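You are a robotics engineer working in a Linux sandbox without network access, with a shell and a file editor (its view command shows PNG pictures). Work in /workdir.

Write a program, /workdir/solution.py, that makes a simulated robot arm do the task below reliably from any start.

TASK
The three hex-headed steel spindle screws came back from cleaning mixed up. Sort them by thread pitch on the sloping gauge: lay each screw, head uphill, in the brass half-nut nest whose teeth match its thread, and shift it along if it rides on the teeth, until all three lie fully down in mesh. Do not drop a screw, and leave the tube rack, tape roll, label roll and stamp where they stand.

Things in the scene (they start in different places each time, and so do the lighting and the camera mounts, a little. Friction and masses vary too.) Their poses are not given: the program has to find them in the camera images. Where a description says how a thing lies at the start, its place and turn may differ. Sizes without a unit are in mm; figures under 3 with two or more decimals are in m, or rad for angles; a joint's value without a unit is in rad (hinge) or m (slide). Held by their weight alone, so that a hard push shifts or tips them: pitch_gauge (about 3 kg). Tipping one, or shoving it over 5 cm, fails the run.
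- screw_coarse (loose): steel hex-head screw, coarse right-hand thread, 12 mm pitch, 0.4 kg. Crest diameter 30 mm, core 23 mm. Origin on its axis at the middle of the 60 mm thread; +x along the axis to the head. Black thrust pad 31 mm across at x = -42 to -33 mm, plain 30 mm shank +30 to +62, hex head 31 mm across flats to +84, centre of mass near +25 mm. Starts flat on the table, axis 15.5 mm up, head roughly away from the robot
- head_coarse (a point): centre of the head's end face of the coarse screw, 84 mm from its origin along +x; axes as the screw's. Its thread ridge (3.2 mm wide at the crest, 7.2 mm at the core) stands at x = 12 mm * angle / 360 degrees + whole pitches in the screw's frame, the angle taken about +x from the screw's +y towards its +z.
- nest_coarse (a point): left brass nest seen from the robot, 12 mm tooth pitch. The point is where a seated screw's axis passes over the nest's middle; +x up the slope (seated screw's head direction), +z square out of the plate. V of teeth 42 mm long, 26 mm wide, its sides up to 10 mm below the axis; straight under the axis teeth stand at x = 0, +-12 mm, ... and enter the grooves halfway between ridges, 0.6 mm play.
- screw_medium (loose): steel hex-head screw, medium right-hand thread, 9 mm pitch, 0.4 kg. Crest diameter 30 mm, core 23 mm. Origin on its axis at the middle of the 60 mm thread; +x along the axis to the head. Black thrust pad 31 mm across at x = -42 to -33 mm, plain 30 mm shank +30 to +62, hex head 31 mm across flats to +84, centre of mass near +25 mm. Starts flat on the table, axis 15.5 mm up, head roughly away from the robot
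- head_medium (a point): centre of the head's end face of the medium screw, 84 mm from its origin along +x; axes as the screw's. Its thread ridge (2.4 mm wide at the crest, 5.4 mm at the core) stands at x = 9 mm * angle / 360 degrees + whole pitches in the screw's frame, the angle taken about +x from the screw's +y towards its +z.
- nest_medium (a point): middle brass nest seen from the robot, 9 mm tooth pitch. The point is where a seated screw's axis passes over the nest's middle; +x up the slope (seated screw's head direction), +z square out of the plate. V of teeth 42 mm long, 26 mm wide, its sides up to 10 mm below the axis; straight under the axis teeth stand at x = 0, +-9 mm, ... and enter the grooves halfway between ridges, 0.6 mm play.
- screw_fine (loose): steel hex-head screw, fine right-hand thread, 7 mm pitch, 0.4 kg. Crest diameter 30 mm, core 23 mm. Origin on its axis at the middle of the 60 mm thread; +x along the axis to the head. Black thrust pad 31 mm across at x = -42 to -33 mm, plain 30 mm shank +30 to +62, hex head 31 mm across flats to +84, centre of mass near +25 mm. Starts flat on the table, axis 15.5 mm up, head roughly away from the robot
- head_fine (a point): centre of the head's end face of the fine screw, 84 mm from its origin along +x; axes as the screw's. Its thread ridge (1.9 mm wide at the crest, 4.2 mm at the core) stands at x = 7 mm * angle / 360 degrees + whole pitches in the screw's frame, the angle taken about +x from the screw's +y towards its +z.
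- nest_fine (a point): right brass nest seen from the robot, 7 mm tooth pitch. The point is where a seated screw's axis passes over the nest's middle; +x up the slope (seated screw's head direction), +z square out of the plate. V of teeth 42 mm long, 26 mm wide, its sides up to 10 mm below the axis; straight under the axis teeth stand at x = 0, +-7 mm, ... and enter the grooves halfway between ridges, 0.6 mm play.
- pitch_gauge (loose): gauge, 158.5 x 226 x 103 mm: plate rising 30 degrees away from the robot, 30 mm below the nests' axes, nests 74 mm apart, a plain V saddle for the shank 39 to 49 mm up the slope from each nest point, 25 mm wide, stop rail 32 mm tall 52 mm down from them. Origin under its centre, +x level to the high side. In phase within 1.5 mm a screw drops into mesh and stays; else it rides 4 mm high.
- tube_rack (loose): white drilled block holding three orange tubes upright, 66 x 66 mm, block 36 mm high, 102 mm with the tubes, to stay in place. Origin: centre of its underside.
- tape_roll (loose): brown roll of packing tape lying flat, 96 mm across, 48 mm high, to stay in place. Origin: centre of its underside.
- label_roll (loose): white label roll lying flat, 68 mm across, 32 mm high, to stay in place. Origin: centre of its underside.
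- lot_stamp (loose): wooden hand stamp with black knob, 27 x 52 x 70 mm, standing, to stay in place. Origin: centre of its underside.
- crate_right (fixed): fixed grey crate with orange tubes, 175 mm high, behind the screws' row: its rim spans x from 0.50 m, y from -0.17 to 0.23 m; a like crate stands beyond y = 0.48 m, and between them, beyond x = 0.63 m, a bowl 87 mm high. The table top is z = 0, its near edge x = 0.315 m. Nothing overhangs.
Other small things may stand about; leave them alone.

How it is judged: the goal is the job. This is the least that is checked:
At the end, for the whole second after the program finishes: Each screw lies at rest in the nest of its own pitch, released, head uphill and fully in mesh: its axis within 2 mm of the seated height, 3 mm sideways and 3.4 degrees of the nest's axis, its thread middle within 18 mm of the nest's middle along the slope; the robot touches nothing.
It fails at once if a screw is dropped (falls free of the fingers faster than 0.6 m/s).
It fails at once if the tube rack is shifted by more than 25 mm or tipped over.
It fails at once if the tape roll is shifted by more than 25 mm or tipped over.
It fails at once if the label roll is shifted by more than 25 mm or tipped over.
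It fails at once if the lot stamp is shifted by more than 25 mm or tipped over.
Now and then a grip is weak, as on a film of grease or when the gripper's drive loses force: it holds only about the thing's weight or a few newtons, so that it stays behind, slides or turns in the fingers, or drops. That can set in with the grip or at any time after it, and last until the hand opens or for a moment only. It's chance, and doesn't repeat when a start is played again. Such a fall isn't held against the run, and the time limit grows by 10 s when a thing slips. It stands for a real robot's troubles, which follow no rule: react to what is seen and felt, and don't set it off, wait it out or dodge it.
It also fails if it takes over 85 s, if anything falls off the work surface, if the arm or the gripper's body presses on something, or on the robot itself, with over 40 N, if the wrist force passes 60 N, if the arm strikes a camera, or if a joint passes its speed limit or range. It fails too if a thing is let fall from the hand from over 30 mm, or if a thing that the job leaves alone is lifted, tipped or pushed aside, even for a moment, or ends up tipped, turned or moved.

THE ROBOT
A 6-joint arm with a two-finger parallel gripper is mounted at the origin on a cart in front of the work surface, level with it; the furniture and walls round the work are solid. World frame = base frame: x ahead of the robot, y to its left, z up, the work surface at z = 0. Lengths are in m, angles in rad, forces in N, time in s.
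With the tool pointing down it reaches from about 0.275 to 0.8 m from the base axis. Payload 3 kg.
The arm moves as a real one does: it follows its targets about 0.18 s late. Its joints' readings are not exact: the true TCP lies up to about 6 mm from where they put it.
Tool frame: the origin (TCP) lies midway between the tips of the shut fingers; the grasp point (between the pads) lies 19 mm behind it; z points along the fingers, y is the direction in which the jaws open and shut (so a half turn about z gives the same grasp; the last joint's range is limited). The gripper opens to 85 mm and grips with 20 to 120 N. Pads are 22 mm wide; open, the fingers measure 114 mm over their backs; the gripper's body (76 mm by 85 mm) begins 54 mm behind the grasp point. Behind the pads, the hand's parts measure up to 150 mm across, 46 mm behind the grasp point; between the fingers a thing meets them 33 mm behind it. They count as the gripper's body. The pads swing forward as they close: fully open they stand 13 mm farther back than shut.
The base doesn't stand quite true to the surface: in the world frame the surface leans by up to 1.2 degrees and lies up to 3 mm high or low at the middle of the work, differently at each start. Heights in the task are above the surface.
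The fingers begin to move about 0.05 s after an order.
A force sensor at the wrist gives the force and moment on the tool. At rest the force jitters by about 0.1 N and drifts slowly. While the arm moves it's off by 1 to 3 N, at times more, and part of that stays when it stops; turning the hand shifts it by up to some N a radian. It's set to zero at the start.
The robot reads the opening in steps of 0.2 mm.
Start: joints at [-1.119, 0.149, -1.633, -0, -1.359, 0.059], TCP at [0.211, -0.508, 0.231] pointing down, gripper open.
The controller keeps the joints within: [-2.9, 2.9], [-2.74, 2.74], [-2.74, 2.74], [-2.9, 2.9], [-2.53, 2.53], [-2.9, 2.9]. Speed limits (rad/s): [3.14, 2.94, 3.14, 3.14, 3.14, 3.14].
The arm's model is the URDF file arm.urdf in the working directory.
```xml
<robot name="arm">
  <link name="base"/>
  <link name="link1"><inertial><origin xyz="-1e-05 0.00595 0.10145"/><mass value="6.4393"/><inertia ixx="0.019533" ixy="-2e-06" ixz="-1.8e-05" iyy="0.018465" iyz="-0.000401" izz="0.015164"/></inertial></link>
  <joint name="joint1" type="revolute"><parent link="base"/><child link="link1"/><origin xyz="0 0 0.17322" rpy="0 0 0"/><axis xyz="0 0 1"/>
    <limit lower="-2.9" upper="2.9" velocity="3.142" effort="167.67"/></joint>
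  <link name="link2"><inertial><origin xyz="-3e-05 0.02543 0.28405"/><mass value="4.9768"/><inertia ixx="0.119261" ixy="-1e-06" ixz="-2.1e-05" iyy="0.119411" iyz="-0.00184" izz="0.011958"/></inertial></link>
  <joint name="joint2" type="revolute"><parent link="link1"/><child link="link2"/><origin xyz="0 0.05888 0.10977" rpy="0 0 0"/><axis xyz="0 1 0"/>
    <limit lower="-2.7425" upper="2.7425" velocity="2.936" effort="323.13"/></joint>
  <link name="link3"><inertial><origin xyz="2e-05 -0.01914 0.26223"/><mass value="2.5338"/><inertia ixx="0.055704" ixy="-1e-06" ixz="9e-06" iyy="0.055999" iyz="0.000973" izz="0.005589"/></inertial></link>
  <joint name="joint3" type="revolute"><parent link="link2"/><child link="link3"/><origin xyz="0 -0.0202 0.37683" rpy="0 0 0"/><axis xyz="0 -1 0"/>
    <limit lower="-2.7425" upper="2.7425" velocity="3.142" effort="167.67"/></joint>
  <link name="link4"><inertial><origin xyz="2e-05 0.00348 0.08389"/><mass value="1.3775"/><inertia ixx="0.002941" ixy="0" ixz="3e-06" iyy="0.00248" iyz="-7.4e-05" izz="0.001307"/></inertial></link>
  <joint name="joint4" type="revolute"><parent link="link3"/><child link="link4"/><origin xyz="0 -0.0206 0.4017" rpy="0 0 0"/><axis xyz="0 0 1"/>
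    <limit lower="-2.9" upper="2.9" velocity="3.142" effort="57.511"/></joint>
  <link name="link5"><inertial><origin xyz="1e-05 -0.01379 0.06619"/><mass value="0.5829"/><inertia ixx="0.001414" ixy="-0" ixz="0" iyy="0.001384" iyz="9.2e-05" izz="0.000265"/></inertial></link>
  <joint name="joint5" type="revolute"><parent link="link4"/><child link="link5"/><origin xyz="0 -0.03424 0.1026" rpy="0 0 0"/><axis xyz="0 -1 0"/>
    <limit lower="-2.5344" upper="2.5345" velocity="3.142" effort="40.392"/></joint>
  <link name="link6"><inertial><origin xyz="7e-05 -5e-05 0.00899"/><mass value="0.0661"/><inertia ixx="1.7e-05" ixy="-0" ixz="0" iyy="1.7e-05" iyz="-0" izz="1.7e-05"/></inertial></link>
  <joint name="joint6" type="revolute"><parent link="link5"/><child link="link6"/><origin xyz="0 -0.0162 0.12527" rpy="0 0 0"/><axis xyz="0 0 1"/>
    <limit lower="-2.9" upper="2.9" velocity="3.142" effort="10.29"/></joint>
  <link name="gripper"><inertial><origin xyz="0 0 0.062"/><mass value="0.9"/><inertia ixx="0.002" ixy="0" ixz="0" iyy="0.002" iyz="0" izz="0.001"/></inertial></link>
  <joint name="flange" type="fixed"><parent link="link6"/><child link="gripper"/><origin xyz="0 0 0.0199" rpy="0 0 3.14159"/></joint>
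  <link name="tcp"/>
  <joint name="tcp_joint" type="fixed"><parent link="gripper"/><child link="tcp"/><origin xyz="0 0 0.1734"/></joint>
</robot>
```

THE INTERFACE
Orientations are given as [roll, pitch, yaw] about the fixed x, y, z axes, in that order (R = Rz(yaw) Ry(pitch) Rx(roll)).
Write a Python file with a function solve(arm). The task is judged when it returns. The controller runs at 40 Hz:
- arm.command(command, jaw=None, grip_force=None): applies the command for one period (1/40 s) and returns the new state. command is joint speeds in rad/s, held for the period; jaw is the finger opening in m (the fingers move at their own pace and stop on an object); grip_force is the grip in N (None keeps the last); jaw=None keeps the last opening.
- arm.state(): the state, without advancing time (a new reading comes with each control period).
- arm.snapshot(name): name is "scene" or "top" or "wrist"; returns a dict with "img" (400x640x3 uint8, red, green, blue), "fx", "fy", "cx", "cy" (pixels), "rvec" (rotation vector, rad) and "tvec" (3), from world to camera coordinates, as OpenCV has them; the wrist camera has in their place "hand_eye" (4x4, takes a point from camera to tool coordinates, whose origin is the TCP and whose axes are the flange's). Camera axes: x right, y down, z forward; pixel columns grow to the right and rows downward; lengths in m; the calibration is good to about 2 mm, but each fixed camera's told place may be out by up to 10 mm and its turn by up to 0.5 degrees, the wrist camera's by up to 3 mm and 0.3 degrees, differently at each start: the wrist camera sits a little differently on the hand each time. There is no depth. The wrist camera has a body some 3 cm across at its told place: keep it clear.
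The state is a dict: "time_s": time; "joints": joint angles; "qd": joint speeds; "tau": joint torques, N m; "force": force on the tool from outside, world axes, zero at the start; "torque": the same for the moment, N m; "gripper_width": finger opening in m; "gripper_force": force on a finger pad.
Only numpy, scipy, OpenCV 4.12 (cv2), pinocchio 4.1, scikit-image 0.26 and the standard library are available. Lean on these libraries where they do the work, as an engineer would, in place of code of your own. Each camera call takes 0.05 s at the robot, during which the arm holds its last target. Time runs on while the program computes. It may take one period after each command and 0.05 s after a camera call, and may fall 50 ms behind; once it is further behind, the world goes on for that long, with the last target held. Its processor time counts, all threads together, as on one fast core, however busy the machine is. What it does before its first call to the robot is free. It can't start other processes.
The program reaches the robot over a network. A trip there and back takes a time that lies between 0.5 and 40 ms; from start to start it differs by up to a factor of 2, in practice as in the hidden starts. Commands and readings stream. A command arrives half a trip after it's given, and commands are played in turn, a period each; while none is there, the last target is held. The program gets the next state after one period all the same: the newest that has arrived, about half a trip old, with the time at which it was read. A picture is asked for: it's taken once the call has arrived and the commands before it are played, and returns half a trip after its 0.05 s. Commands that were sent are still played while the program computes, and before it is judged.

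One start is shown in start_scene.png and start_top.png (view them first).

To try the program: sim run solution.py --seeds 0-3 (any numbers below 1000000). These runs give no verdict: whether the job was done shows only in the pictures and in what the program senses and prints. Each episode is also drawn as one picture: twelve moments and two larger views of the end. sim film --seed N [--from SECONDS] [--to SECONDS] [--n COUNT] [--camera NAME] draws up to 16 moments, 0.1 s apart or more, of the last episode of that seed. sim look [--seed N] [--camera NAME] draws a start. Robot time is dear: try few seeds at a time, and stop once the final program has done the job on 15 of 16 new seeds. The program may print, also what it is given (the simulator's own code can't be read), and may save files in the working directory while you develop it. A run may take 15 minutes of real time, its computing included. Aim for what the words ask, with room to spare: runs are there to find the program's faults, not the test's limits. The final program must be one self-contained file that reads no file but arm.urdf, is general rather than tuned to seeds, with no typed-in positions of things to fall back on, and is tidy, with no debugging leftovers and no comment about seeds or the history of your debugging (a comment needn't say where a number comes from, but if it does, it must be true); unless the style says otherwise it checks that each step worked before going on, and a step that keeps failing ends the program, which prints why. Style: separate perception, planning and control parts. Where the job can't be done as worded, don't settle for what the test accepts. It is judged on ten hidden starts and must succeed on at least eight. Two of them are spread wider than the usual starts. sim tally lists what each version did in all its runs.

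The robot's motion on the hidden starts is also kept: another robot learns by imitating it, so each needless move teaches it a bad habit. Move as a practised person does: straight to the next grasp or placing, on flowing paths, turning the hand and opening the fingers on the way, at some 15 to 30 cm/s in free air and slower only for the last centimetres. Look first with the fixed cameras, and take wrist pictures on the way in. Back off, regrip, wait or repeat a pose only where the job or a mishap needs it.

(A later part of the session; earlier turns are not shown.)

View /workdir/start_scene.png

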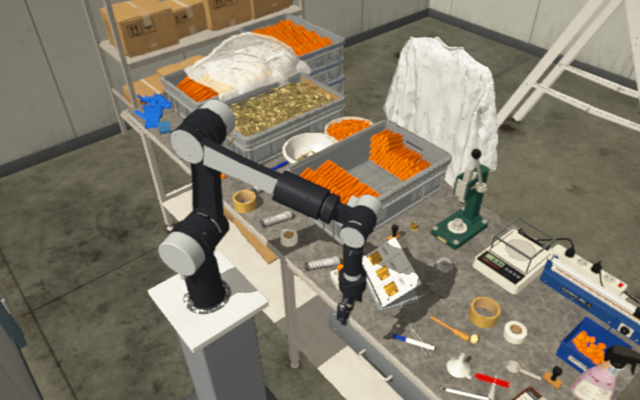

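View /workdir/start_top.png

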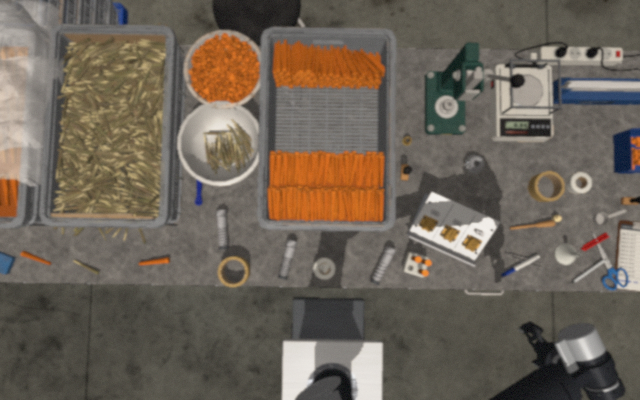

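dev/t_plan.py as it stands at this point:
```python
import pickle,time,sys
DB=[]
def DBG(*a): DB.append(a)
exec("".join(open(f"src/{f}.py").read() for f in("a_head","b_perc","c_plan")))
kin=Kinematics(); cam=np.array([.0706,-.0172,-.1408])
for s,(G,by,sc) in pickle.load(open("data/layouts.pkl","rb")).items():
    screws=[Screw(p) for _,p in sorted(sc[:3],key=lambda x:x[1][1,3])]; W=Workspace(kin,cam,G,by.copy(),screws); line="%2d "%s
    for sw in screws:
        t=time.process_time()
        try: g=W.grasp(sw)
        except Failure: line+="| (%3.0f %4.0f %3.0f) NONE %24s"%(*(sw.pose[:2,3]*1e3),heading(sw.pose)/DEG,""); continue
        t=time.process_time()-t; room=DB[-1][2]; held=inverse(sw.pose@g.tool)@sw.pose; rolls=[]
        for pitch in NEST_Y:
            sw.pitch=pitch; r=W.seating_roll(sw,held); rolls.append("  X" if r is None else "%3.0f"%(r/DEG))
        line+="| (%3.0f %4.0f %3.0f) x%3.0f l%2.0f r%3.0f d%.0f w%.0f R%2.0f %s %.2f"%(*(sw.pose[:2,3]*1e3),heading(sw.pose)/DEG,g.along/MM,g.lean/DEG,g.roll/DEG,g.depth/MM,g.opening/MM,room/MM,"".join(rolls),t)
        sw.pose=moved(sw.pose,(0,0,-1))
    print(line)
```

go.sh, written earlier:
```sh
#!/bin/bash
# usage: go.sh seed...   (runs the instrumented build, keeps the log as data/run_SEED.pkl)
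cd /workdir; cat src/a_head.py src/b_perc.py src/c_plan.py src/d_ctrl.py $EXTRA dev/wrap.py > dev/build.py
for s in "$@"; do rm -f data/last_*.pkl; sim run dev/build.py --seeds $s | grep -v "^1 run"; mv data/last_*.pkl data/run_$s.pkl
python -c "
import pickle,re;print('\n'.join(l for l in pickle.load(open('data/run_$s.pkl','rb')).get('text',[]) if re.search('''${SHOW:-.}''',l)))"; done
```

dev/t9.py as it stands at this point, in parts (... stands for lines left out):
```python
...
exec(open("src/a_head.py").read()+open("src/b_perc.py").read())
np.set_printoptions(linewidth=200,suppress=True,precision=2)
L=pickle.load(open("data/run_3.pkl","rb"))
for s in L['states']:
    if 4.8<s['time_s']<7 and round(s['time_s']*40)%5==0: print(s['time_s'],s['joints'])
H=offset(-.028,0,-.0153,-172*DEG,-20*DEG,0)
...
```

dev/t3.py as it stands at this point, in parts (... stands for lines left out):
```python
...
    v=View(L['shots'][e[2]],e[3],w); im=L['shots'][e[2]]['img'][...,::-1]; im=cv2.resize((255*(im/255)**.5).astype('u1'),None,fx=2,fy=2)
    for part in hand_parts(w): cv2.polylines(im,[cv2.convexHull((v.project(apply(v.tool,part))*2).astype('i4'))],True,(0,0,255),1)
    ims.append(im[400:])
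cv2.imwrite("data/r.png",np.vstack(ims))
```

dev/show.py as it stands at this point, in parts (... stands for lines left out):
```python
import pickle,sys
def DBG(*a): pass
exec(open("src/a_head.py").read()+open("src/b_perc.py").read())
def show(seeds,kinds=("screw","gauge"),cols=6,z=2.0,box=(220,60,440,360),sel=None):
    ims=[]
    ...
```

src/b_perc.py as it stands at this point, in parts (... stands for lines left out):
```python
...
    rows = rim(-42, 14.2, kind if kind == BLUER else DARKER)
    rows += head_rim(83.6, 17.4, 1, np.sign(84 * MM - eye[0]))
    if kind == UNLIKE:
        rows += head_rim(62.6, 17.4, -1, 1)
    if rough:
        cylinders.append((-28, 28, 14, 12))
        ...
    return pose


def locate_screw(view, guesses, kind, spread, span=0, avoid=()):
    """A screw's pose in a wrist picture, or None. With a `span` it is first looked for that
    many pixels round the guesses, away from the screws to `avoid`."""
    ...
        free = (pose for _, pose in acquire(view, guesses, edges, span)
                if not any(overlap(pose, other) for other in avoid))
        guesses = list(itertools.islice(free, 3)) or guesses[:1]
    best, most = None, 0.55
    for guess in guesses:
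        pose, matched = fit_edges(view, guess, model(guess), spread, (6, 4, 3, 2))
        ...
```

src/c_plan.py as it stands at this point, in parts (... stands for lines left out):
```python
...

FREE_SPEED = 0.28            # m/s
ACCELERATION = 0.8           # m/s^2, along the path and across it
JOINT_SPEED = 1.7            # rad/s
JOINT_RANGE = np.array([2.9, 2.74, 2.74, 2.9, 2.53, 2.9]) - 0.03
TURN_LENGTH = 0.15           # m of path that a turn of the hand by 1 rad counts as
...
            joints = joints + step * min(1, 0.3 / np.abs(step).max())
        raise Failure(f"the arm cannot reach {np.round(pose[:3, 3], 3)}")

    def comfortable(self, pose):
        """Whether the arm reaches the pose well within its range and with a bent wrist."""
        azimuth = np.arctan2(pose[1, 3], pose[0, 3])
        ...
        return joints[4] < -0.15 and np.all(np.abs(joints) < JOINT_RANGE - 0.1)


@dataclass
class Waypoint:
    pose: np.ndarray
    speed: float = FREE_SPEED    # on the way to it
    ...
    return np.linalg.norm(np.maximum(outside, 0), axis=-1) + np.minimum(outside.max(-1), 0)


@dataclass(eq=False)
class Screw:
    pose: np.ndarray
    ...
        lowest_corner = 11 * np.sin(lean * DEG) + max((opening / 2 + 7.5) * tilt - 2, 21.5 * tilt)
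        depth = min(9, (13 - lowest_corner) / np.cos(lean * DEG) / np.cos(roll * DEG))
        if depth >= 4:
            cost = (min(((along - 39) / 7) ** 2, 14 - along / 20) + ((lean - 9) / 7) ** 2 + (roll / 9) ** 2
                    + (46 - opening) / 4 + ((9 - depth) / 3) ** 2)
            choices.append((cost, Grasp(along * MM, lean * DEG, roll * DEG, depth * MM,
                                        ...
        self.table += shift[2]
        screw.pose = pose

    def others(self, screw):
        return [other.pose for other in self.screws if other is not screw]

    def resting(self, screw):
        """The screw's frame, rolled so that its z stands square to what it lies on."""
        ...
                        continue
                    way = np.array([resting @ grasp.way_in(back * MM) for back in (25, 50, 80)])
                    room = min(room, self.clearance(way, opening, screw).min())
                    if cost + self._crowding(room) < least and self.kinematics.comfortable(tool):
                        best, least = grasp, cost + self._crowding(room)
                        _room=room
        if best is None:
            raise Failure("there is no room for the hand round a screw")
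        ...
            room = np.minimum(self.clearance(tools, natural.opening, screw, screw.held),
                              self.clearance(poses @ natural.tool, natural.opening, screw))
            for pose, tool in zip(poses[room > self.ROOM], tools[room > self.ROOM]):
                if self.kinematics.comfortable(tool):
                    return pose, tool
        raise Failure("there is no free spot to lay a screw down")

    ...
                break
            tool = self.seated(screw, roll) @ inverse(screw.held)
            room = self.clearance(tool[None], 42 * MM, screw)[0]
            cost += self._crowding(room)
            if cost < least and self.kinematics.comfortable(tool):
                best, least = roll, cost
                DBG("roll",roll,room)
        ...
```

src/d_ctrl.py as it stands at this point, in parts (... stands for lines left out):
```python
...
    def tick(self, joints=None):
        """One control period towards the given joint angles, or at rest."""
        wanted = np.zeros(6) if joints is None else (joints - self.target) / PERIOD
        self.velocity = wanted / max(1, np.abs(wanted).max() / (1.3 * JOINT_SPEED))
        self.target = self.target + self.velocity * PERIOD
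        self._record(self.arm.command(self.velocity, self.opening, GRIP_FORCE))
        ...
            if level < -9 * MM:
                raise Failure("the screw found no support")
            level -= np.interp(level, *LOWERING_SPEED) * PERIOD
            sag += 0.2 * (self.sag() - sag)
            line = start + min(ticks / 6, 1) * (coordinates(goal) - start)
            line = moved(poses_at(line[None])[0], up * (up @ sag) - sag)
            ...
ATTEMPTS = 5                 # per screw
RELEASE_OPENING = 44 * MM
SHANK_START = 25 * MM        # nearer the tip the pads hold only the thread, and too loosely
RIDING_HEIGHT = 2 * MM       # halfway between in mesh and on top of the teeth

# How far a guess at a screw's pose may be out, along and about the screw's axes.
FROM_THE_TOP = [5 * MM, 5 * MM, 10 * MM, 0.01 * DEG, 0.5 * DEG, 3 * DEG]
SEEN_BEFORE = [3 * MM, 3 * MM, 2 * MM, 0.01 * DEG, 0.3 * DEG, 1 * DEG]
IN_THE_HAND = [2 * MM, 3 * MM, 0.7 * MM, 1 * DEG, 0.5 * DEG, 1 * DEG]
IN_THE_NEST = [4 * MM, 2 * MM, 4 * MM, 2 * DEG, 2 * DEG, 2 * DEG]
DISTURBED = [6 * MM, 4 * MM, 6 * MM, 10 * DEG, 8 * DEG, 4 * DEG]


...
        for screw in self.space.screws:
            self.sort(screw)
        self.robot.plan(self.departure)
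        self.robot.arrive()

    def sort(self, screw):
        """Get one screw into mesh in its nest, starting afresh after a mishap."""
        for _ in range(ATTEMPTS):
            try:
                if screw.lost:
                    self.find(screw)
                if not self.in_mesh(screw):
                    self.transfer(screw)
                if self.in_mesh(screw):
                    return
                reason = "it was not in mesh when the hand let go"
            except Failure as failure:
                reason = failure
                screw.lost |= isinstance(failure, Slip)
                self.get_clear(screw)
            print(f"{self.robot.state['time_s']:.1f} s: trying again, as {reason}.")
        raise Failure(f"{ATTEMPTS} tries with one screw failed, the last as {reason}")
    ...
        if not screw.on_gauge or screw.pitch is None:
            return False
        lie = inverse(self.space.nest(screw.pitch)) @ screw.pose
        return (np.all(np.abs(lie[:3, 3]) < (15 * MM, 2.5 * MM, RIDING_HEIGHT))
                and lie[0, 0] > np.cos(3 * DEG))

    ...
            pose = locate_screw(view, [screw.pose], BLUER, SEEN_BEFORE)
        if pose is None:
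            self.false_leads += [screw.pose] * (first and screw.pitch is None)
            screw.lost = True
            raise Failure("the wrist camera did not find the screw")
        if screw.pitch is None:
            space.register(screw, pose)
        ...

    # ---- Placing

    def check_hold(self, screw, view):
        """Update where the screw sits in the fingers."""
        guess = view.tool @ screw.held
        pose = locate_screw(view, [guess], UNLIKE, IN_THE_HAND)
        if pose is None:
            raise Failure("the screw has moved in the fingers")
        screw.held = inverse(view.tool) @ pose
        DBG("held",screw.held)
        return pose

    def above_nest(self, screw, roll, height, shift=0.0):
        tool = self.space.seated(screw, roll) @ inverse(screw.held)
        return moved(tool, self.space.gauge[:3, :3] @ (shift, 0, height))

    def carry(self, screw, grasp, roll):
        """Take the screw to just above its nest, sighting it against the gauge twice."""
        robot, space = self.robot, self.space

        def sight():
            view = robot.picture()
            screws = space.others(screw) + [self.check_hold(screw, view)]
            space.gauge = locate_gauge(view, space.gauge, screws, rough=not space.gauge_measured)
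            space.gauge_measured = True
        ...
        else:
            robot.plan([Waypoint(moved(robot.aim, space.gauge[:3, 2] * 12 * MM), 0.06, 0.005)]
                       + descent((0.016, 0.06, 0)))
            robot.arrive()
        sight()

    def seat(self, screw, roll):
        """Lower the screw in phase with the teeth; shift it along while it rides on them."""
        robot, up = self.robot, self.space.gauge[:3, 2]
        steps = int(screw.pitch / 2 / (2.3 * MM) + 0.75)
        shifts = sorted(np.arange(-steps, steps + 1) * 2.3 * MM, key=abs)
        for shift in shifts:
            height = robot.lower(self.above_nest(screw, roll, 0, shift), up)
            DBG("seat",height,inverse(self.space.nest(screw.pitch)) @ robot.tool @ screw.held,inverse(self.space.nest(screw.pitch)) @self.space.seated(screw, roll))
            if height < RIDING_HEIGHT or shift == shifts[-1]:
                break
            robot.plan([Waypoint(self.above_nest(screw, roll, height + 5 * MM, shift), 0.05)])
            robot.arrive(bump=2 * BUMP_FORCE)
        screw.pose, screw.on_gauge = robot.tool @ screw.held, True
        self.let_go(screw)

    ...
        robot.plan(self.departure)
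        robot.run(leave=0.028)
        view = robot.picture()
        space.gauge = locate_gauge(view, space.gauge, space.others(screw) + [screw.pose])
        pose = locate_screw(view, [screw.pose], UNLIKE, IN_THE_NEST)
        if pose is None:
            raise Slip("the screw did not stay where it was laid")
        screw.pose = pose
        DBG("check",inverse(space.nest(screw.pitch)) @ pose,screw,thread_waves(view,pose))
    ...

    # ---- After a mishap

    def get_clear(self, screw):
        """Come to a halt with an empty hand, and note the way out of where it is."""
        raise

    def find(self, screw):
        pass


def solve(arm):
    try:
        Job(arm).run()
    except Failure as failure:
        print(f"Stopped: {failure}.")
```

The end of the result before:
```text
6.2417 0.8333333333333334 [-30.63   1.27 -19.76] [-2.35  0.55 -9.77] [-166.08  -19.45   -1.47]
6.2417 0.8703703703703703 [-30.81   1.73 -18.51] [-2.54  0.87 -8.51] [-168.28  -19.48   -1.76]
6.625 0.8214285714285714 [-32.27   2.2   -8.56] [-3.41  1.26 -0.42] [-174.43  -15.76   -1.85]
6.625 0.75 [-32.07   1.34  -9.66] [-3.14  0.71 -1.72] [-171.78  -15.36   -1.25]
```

```bash
cd /workdir; cat > dev/t10.py <<'E'
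exec(open("dev/t9.py").read().split("for s in L")[0])
H=offset(-.028,0,-.0153,-172*DEG,-20*DEG,0); ims=[]
for e in L['events']:
    if e[0]=='screw' and 6<e[1]<7:
        s=L['shots'][e[2]]; v=View(s,e[3],s['w']); g=v.tool@H
        p=locate_screw(v,[g@offset(x=.035)@offset(z=z*MM,pitch=a*DEG)@offset(x=-.035) for a in range(-18,19,6) for z in(0,-4)],UNLIKE,[6*MM,4*MM,6*MM,3*DEG,3*DEG,2*DEG],20)
        z=7; im=cv2.resize(s['img'][...,::-1],None,fx=z,fy=z,interpolation=cv2.INTER_CUBIC)
        for q in (v.project(apply(p,DB[-1][3][:,:3]))+.5)*z-.5: cv2.circle(im,tuple(q.astype(int)),2,(0,0,255),-1)
        ims.append(im[130*z:290*z,295*z:410*z])
cv2.imwrite("data/r.png",np.hstack(ims))
E
python dev/t10.py
```

View /workdir/data/r.png

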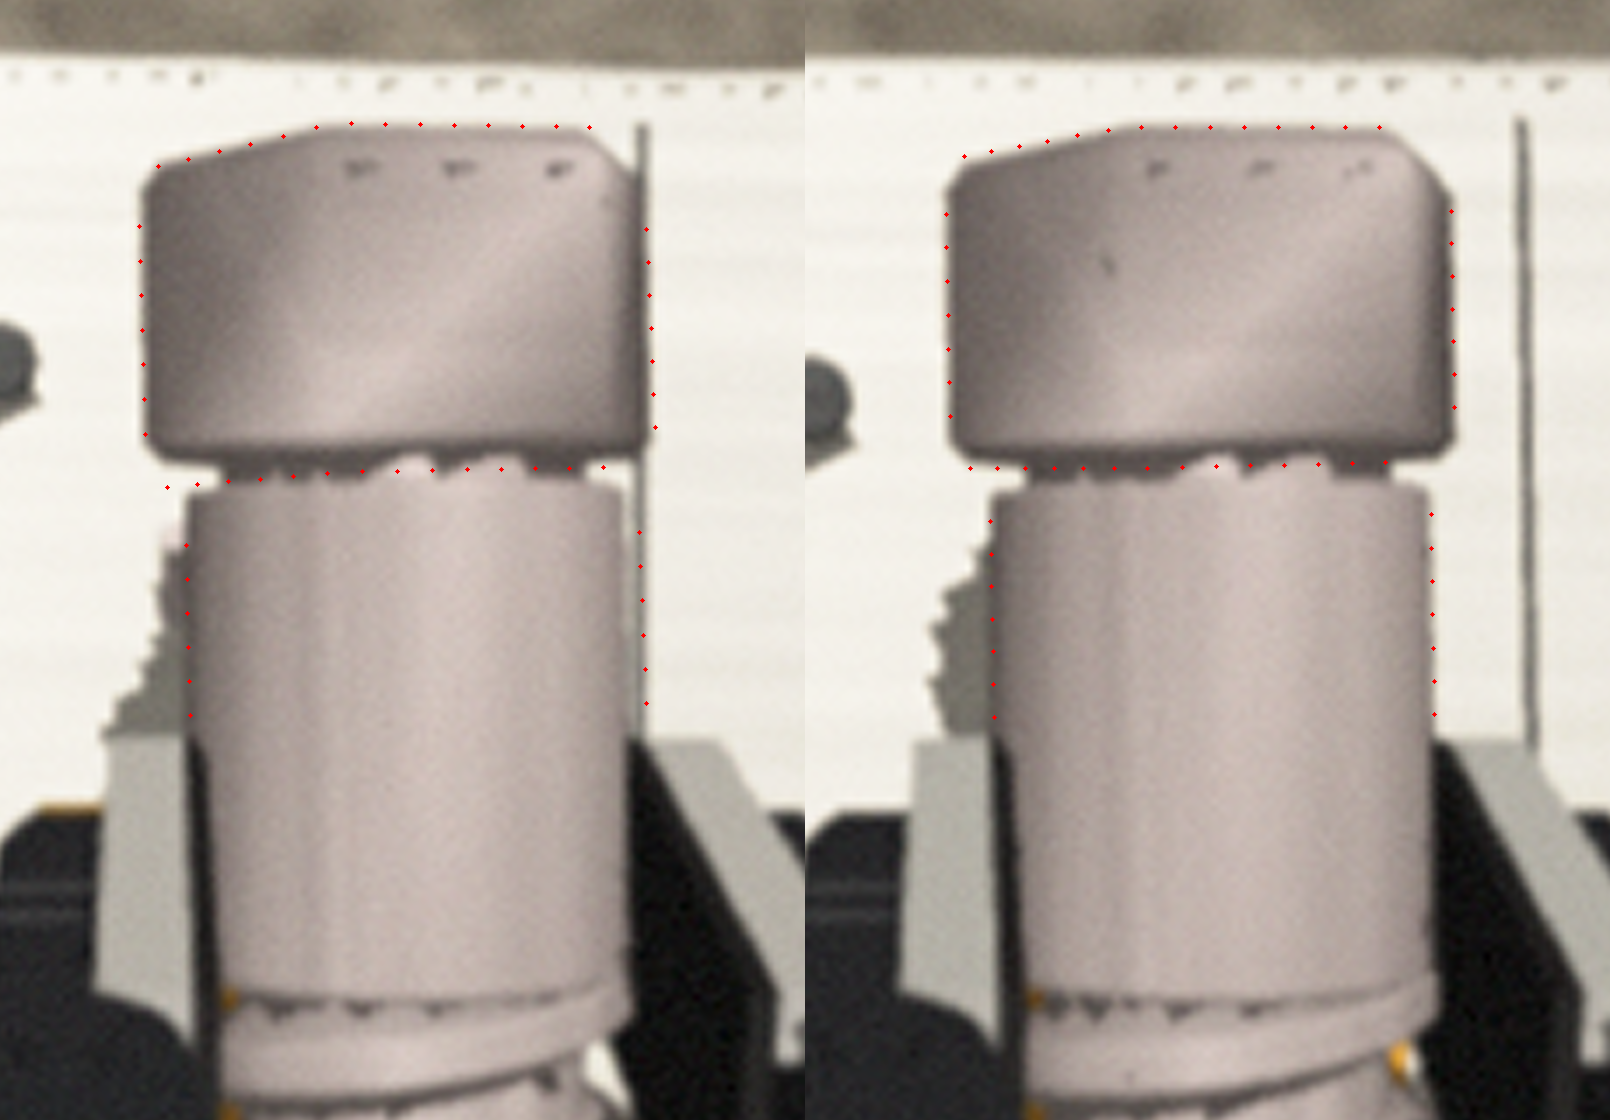

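```bash
cd /workdir; python - <<'E'
s=open("src/b_perc.py").read()
s=s.replace("head_rim(62.6, 17.4, -1, 1)","head_rim(63.8, 16.6, -1, 1)")
s=s.replace("def locate_screw(view, guesses, kind, spread, span=0, avoid=()):","def locate_screw(view, guesses, kind, spread, span=0, avoid=(), least=0.55):").replace("best, most = None, 0.55","best, most = None, least")
open("src/b_perc.py","w").write(s)

p=open("src/c_plan.py").read()
p=p.replace("((along - 39) / 7) ** 2","((along - 36) / 7) ** 2").replace("((lean - 9) / 7) ** 2","((lean - 8) / 6) ** 2").replace("JOINT_SPEED = 1.7 ","JOINT_SPEED = 2.1 ")
a=p.index("    def comfortable"); b=p.index("@dataclass\nclass Waypoint")
p=p[:a]+'''    def strain(self, pose):
        """The cost of a tool pose: none with a well bent wrist, infinite if out of range."""
        azimuth = np.arctan2(pose[1, 3], pose[0, 3])
        guess = np.array([azimuth, 0, -2, 0, -1, wrap(azimuth - heading(pose), 2 * np.pi)])
        try:
            joints = self.inverse(pose, guess)
        except Failure:
            return np.inf
        if joints[4] > -0.13 or np.any(np.abs(joints) > JOINT_RANGE - 0.1):
            return np.inf
        return (max(0.3 + joints[4], 0) / 0.09) ** 2


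'''+p[b:]
p=p.replace('''                    if cost + self._crowding(room) < least and self.kinematics.comfortable(tool):
                        best, least = grasp, cost + self._crowding(room)
''','''                    cost += self._crowding(room) + self.kinematics.strain(tool)
                    if cost < least:
                        best, least = grasp, cost
''').replace("if self.kinematics.comfortable(tool):\n                    return pose","if self.kinematics.strain(tool) < 1:\n                    return pose")
p=p.replace('''            cost += self._crowding(room)
            if cost < least and self.kinematics.comfortable(tool):''','''            cost += self._crowding(room) + self.kinematics.strain(tool)
            if cost < least:''')
p=p.replace('''    def others(self, screw):
        return [other.pose for other in self.screws if other is not screw]
''','''    def others(self, screw, only_on_gauge=False):
        return [other.pose for other in self.screws
                if other is not screw and other.on_gauge >= only_on_gauge]
''')
open("src/c_plan.py","w").write(p)

c=open("src/d_ctrl.py").read()
c=c.replace("(1.3 * JOINT_SPEED)","(1.2 * JOINT_SPEED)")
c=c.replace("sag += 0.2 * (self.sag() - sag)","sag += 0.2 * (np.clip(self.sag(), -1 * MM, 1 * MM) - sag)")
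c=c.replace("IN_THE_HAND = [2 * MM, 3 * MM, 0.7 * MM, 1 * DEG, 0.5 * DEG, 1 * DEG]","IN_THE_HAND = [3 * MM, 1.5 * MM, 0.3 * MM, 0.5 * DEG, 0.2 * DEG, 0.3 * DEG]")
c=c.replace("DISTURBED = [6 * MM, 4 * MM, 6 * MM, 10 * DEG, 8 * DEG, 4 * DEG]","DISTURBED = [6 * MM, 4 * MM, 4 * MM, 5 * DEG, 3 * DEG, 3 * DEG]")
c=c.replace("RIDING_HEIGHT = 2 * MM       # halfway between in mesh and on top of the teeth","RIDING_HEIGHT = 3 * MM       # a touch this far above the seat is taken for the teeth's tops\nSHIFT_STEP = 2.3 * MM        # less than the 3 mm within which a screw drops into mesh")
c=c.replace("(15 * MM, 2.5 * MM, RIDING_HEIGHT))","(15 * MM, 2.5 * MM, 2 * MM))")
c=c.replace("space.others(screw) + [self.check_hold","space.others(screw, True) + [self.check_hold").replace("space.others(screw) + [screw.pose])","space.others(screw, True) + [screw.pose])")
a=c.index("    def check_hold"); b=c.index("    def above_nest")
c=c[:a]+'''    def check_hold(self, screw, view):
        """Update where the screw sits in the fingers, and return its pose."""
        guess = view.tool @ screw.held
        pose = locate_screw(view, [guess], UNLIKE, IN_THE_HAND, 12, least=0.7)
        if pose is None:
            pads = view.tool @ offset(z=-6 * MM)
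            guesses = [pads @ offset(z=z * MM, pitch=turn * DEG) @ inverse(pads) @ guess
                       for turn in range(-48, 49, 6) for z in (0, 4)]
            pose = locate_screw(view, guesses, UNLIKE, DISTURBED, 36)
        if pose is None:
            raise Failure("the screw has moved too far in the fingers")
        screw.held = inverse(view.tool) @ pose
        DBG("held",screw.held)
        return pose

'''+c[b:]
c=c.replace('''            robot.arrive()
        sight()

''','''            robot.arrive()
        sight()
        for _ in range(2):
            astray = coordinates(robot.aim) - coordinates(self.above_nest(screw, roll, 14 * MM))
            up = space.gauge[:3, 2]
            if max(np.linalg.norm(np.cross(up, astray[:3])), np.linalg.norm(astray[3:])) < 4 * MM:
                break
            robot.plan(descent((0.02, 0.08, 0)))
            robot.arrive()
            sight()

''')
a=c.index("        steps = int(screw.pitch"); b=c.index("        screw.pose, screw.on_gauge = robot.tool")
c=c[:a]+'''        steps = int(screw.pitch / 2 / SHIFT_STEP + 0.5)
        heights = {}

        def touch(shift):
            if heights:
                over = up @ (robot.aim - self.above_nest(screw, roll, 0))[:3, 3] + 5.5 * MM
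                robot.plan([Waypoint(moved(robot.aim, up * 5.5 * MM), 0.04, 0.001),
                            Waypoint(self.above_nest(screw, roll, over, shift), 0.04)])
                robot.arrive(bump=2 * BUMP_FORCE)
            heights[shift] = robot.lower(self.above_nest(screw, roll, 0, shift), up)
            DBG("seat",heights[shift],inverse(self.space.nest(screw.pitch)) @ robot.tool @ screw.held,inverse(self.space.nest(screw.pitch)) @self.space.seated(screw, roll))

        for shift in sorted(np.arange(-steps, steps + 1) * SHIFT_STEP, key=abs):
            touch(shift)
            if heights[shift] < RIDING_HEIGHT or np.ptp(list(heights.values())) > 2 * MM:
                break
        if heights[shift] > min(heights.values()):
            touch(min(heights, key=heights.get))
'''+c[b:]
c=c.replace("pose = locate_screw(view, [screw.pose], UNLIKE, IN_THE_NEST)\n","pose = locate_screw(view, [screw.pose], UNLIKE, IN_THE_NEST, 24)\n")
c=c.replace('''            raise Slip("the screw did not stay where it was laid")''','''            screw.lost = True
            raise Failure("the screw did not stay where it was laid")''')
c=c.replace('''                screw.lost |= isinstance(failure, Slip)
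''','')
a=c.index("    def get_clear"); b=c.index("def solve")
c=c[:a]+'''    def get_clear(self, screw):
        """Empty the hand safely, and note the way out of where it is."""
        robot = self.robot
        if robot.holding:
            try:
                robot.brake()
                self.lay_aside(screw, None)
                return
            except Slip:
                pass
        if screw.held is not None:
            fallen = robot.tool @ screw.held
            if np.linalg.norm(middle(fallen) - middle(screw.pose)) > 30 * MM:
                screw.pose, screw.lost = fallen, True
            screw.held = None
        robot.opening = RELEASE_OPENING
        robot.brake()
        rise = self.space.table + 0.14 - robot.aim[2, 3]
        if rise > 0.01 and not self.departure:
            self.departure = [Waypoint(robot.aim @ offset(z=-rise), 0.2, 0.04)]

    def find(self, screw):
        """Look for a screw that is not where it was thought to be."""
        near_gauge = not Survey.off_gauge(middle(screw.pose), self.space.gauge)
        searches = [self.find_on_table, self.find_on_gauge]
        for search in searches[::-1] if near_gauge else searches:
            pose = search(screw)
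            if pose is not None:
                screw.pose, screw.lost = pose, False
                screw.on_gauge = search == self.find_on_gauge
                return
        raise Failure("a screw is nowhere to be seen")

    def go_look(self, screw, pose):
        robot = self.robot
        robot.plan(self.space.route(robot.aim, self.departure, [Waypoint(pose)], RELEASE_OPENING,
                                    screw))
        self.departure = []
        robot.arrive()

    def find_on_table(self, screw):
        """Draw the arm back out of the top camera's way and look with that."""
        space = self.space
        azimuth = np.arctan2(*self.robot.aim[1::-1, 3])
        self.go_look(screw, offset(yaw=azimuth) @ offset(0.3, 0, 0.2, pitch=-10 * DEG) @ HAND_DOWN)
        survey = Survey(self.robot.top_picture())
        for pose in survey.screws(space.gauge, space.bystanders, np.pi):
            pose = moved(pose, space.top_error)
            if not any(overlap(pose, known) for known in space.others(screw) + self.false_leads):
                return pose
        return None

    def find_on_gauge(self, screw):
        space = self.space
        self.go_look(screw, space.gauge @ offset(-0.045, 0, 0.11, pitch=-5 * DEG) @ HAND_DOWN)
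        view, others = self.robot.picture(), space.others(screw, True)
        space.gauge, space.gauge_measured = locate_gauge(view, space.gauge, others, True), True
        guesses = [space.gauge @ offset(0.02, y * MM, z * MM, yaw=yaw * DEG) @ offset(x=-0.02)
                   for y in range(-111, 112, 37) for z in (-10, 2) for yaw in range(-48, 49, 6)]
        return locate_screw(view, guesses, UNLIKE, DISTURBED, 36, others, least=0.7)


'''+c[b:]
open("src/d_ctrl.py","w").write(c)
E
python dev/t_plan.py 2>&1 | tail -3; time dev/go.sh 3;  python dev/show.py "show([3],z=1.7,box=(230,70,450,350),cols=5)"
```

View /workdir/data/r.png

```text
    sw.pitch=pitch; r=W.seating_roll(sw,held); rolls.append("  X" if r is None else "%3.0f"%(r/DEG))
                      ~~~~~~~~~~~~~~^^^^^^^^^
TypeError: Workspace.seating_roll() takes 2 positional arguments but 3 were given
seed 3: ran (37.13 s, 0.84 s of it while the program computed)
  peaks (forces smoothed over 0.04 s; joint_speed as a share of its limit): {'wrist_N': 11.85, 'joint_speed': 0.66}
  printed:
    9.4 s: trying again, as it was not in mesh when the hand let go.
seed 3 drawn, picture: /workdir/pics/film_14_3.png
  0.00 survey [ 393.1  451.0   15.5 |   0.0  -0.0  42.0] [ 404.9 -156.7   15.5 |   0.0   0.0 -42.0] [ 407.0  193.7   15.5 |   0.0  -0.0  28.0] G[ 491.2 -369.4   70.0 |   0.0 -30.0 -23.3]
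  0.00 grasp  x=30 lean=20 roll=-4 d=8.3 w=46 room=12.0
  0.00 route  1 0.028
  2.27 screw  [ 401.4 -148.1    3.5 |   0.0   0.0 -39.0] n=68 m=1.00
  2.27 waves  12:0.60@0.05 9:0.05@-0.09 7:0.05@1.10
  2.27 grasp  x=30 lean=20 roll=-8 d=6.7 w=46 room=14.4
  2.80 screw  [ 401.5 -149.1    3.5 |   0.0   0.0 -38.9] n=77 m=0.95
  2.80 waves  12:0.60@0.04 9:0.06@0.47 7:0.07@0.84
  4.04 grip   w=27.5 f=59 F=[-0.3  0.  -1.5] [ -27.9    0.0  -15.3 | -172.0 -20.0   0.0]
  4.04 roll   0 room=23.6
  4.04 roll   4 room=21.6
  4.04 route  9 0.006
  6.14 screw  [ 481.1 -275.1  113.1 |  11.1 -29.2 -23.1] n=58 m=0.95
  6.14 held   [ -27.7    0.5  -15.3 | -172.1 -20.0  -0.0]
  6.14 gauge  [ 487.7 -355.9   70.3 |   1.6 -30.4 -23.9] n=232 m=0.84
  6.97 screw  [ 502.4 -284.1   91.7 |  12.6 -30.5 -23.4] n=58 m=0.90
  6.97 held   [ -27.6    0.5  -15.4 | -172.3 -19.9  -0.1]
  6.97 gauge  [ 488.6 -356.3   70.7 |   1.7 -30.4 -23.9] n=157 m=0.85
  8.54 lower  -3.208 [ 0.53950635 -0.60905147  0.94103167] 17.808
  8.54 seat   h=-3.2 at [  -1.7   -0.3   -3.6 |  11.7  -0.2  -0.0] wanted [  -2.7    0.0    0.0 |  11.7   0.0   0.0]
  9.34 gauge  [ 488.3 -355.9   70.6 |   1.7 -30.5 -24.0] n=325 m=0.88
  9.34 screw  [ 512.3 -285.2   72.2 |  15.3 -30.9 -24.2] n=87 m=0.82
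  9.34 check  [  -5.0    0.4    2.6 |  13.6  -0.4  -0.2] p=12 ridge=0.04 12:0.38@2.70 9:0.19@2.66 7:0.03@1.04
  9.34 grasp  x=36 lean=8 roll=4 d=9.0 w=46 room=23.1
  9.34 route  1 0.049
 10.00 screw  [ 510.3 -285.3   73.4 |  16.9 -30.0 -24.2] n=87 m=0.90
 10.00 waves  12:0.38@3.00 9:0.21@2.93 7:0.04@0.68
 10.00 grasp  x=36 lean=8 roll=4 d=9.0 w=46 room=24.7
 10.37 screw  [ 513.8 -286.9   69.8 |  17.3 -29.5 -24.3] n=89 m=0.96
 10.37 waves  12:0.41@0.52 9:0.12@1.65 7:0.06@-1.07
 11.66 grip   w=27.9 f=59 F=[-6.6  0.4  2.1] [ -35.3   -0.2  -12.4 | -168.5  -8.0  -0.0]
 11.66 roll   0 room=23.4
 12.41 screw  [ 508.1 -283.4   83.6 |  13.3 -30.4 -24.0] n=51 m=0.84
 12.41 held   [ -35.5    0.1  -12.5 | -168.7  -7.8  -0.0]
 12.41 gauge  [ 486.7 -357.1   69.9 |   1.7 -30.5 -24.2] n=197 m=0.79
 13.80 lower  -1.535 [ 0.03330779 -0.58352747  0.6270054 ] 14.937
 13.80 seat   h=-1.5 at [  -2.8    0.2   -2.0 |  11.3  -0.1   0.0] wanted [  -3.9    0.0    0.0 |  11.3   0.0   0.0]
 14.60 gauge  [ 485.5 -356.1   70.6 |   1.5 -30.3 -24.3] n=329 m=0.88
 14.60 screw  [ 512.2 -286.6   71.1 |  12.8 -30.4 -24.5] n=89 m=0.84
 14.60 check  [  -3.5    0.4    0.6 |  11.1  -0.1  -0.2] p=12 ridge=1.24 12:0.33@1.02 9:0.16@3.02 7:0.05@-3.44
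 14.60 grasp  x=36 lean=8 roll=0 d=9.0 w=46 room=12.8
 14.60 route  1 0.032
 16.64 screw  [ 401.7  203.7    4.9 |  -0.0   0.1  26.2] n=70 m=0.99
 16.64 waves  12:0.02@-4.56 9:0.63@0.01 7:0.05@-3.32
 16.64 grasp  x=36 lean=8 roll=0 d=9.0 w=46 room=13.0
 17.03 screw  [ 403.0  202.0    5.1 |  -0.0   0.2  26.1] n=77 m=0.99
 17.03 waves  12:0.03@-5.36 9:0.60@-0.26 7:0.02@2.14
 18.27 grip   w=27.9 f=59 F=[-1.  -0.8 -0.5] [ -35.6    0.3  -12.2 | 180.0  -8.0  -0.0]
 18.27 roll   0 room=20.9
 18.27 route  14 0.005
 21.23 screw  [ 447.2 -335.8  127.6 |   1.0 -30.0 -22.9] n=54 m=0.76
 21.23 held   [ -36.1    0.7  -12.6 | 179.9  -7.8  -0.0]
 21.23 gauge  [ 488.5 -356.6   69.0 |   1.5 -30.3 -24.4] n=212 m=0.96
 21.72 screw  [ 473.3 -354.5   89.1 |   1.2 -30.5 -24.3] n=62 m=0.73
 21.72 held   [ -36.1    1.2  -12.7 | 180.0  -7.6  -0.3]
 21.72 gauge  [ 488.4 -356.2   69.6 |   1.4 -30.3 -24.3] n=142 m=0.94
 23.03 lower  -1.771 [0.72515065 0.25598615 0.69230708] 10.390
 23.03 seat   h=-1.8 at [  -1.5   -0.3   -2.2 |  -0.1  -0.1   0.1] wanted [  -2.1    0.0    0.0 |  -0.0  -0.0   0.0]
 23.83 gauge  [ 486.6 -355.4   71.0 |   1.5 -30.3 -24.3] n=281 m=0.96
 23.83 screw  [ 484.2 -354.2   70.0 |   1.4 -28.9 -24.4] n=93 m=0.92
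 23.83 check  [  -2.8    0.2    0.4 |  -0.2   1.4  -0.1] p=9 ridge=-0.17 12:0.10@-4.06 9:0.36@-0.13 7:0.10@1.91
 23.83 grasp  x=36 lean=8 roll=0 d=9.0 w=46 room=36.3
 23.83 route  1 0.036
 27.02 screw  [ 390.7  454.7    6.3 |  -0.0   0.1  38.8] n=72 m=1.00
 27.02 waves  12:0.03@-0.35 9:0.06@-4.08 7:0.62@-0.02
 27.02 grasp  x=36 lean=8 roll=0 d=9.0 w=46 room=30.6
 27.39 screw  [ 391.2  453.3    8.1 |  -0.0   0.2  38.9] n=77 m=0.97
 27.39 waves  12:0.03@0.42 9:0.03@-0.68 7:0.56@0.01
 28.62 grip   w=27.9 f=59 F=[-1.  -0.5 -0.7] [ -35.7    0.1  -12.4 | 180.0  -8.0  -0.0]
 28.62 roll   0 room=21.0
 28.62 route  12 0.003
 32.65 screw  [ 424.6 -403.4  130.6 |   0.9 -30.3 -22.9] n=56 m=0.93
 32.65 held   [ -35.3    0.4  -12.4 | 179.9  -7.8  -0.1]
 32.65 gauge  [ 489.0 -356.2   70.4 |   1.4 -30.3 -24.4] n=158 m=1.00
 33.12 screw  [ 443.9 -421.6   90.7 |   1.2 -30.6 -24.5] n=55 m=0.87
 33.12 held   [ -35.2    0.4  -12.6 | 179.9  -7.7  -0.1]
 33.12 gauge  [ 488.5 -355.6   71.8 |   1.4 -30.1 -24.3] n=130 m=0.97
 34.38 lower  -1.392 [ 0.28181065 -0.31642723  0.68732919] 9.090
 34.38 seat   h=-1.4 at [  -1.0   -0.2   -1.9 |  -0.2  -0.1   0.1] wanted [  -1.8    0.0    0.0 |  -0.1  -0.0   0.0]
 35.17 gauge  [ 487.4 -354.8   72.3 |   1.4 -30.3 -24.3] n=230 m=0.99
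 35.17 screw  [ 455.8 -421.6   69.4 |   1.1 -29.2 -24.5] n=93 m=0.91
 35.17 check  [  -2.5    0.1    0.0 |  -0.4   1.1  -0.1] p=7 ridge=0.00 12:0.16@4.34 9:0.07@-2.78 7:0.35@-0.08

real	6m15.284s
user	0m0.829s
sys	0m0.177s
```

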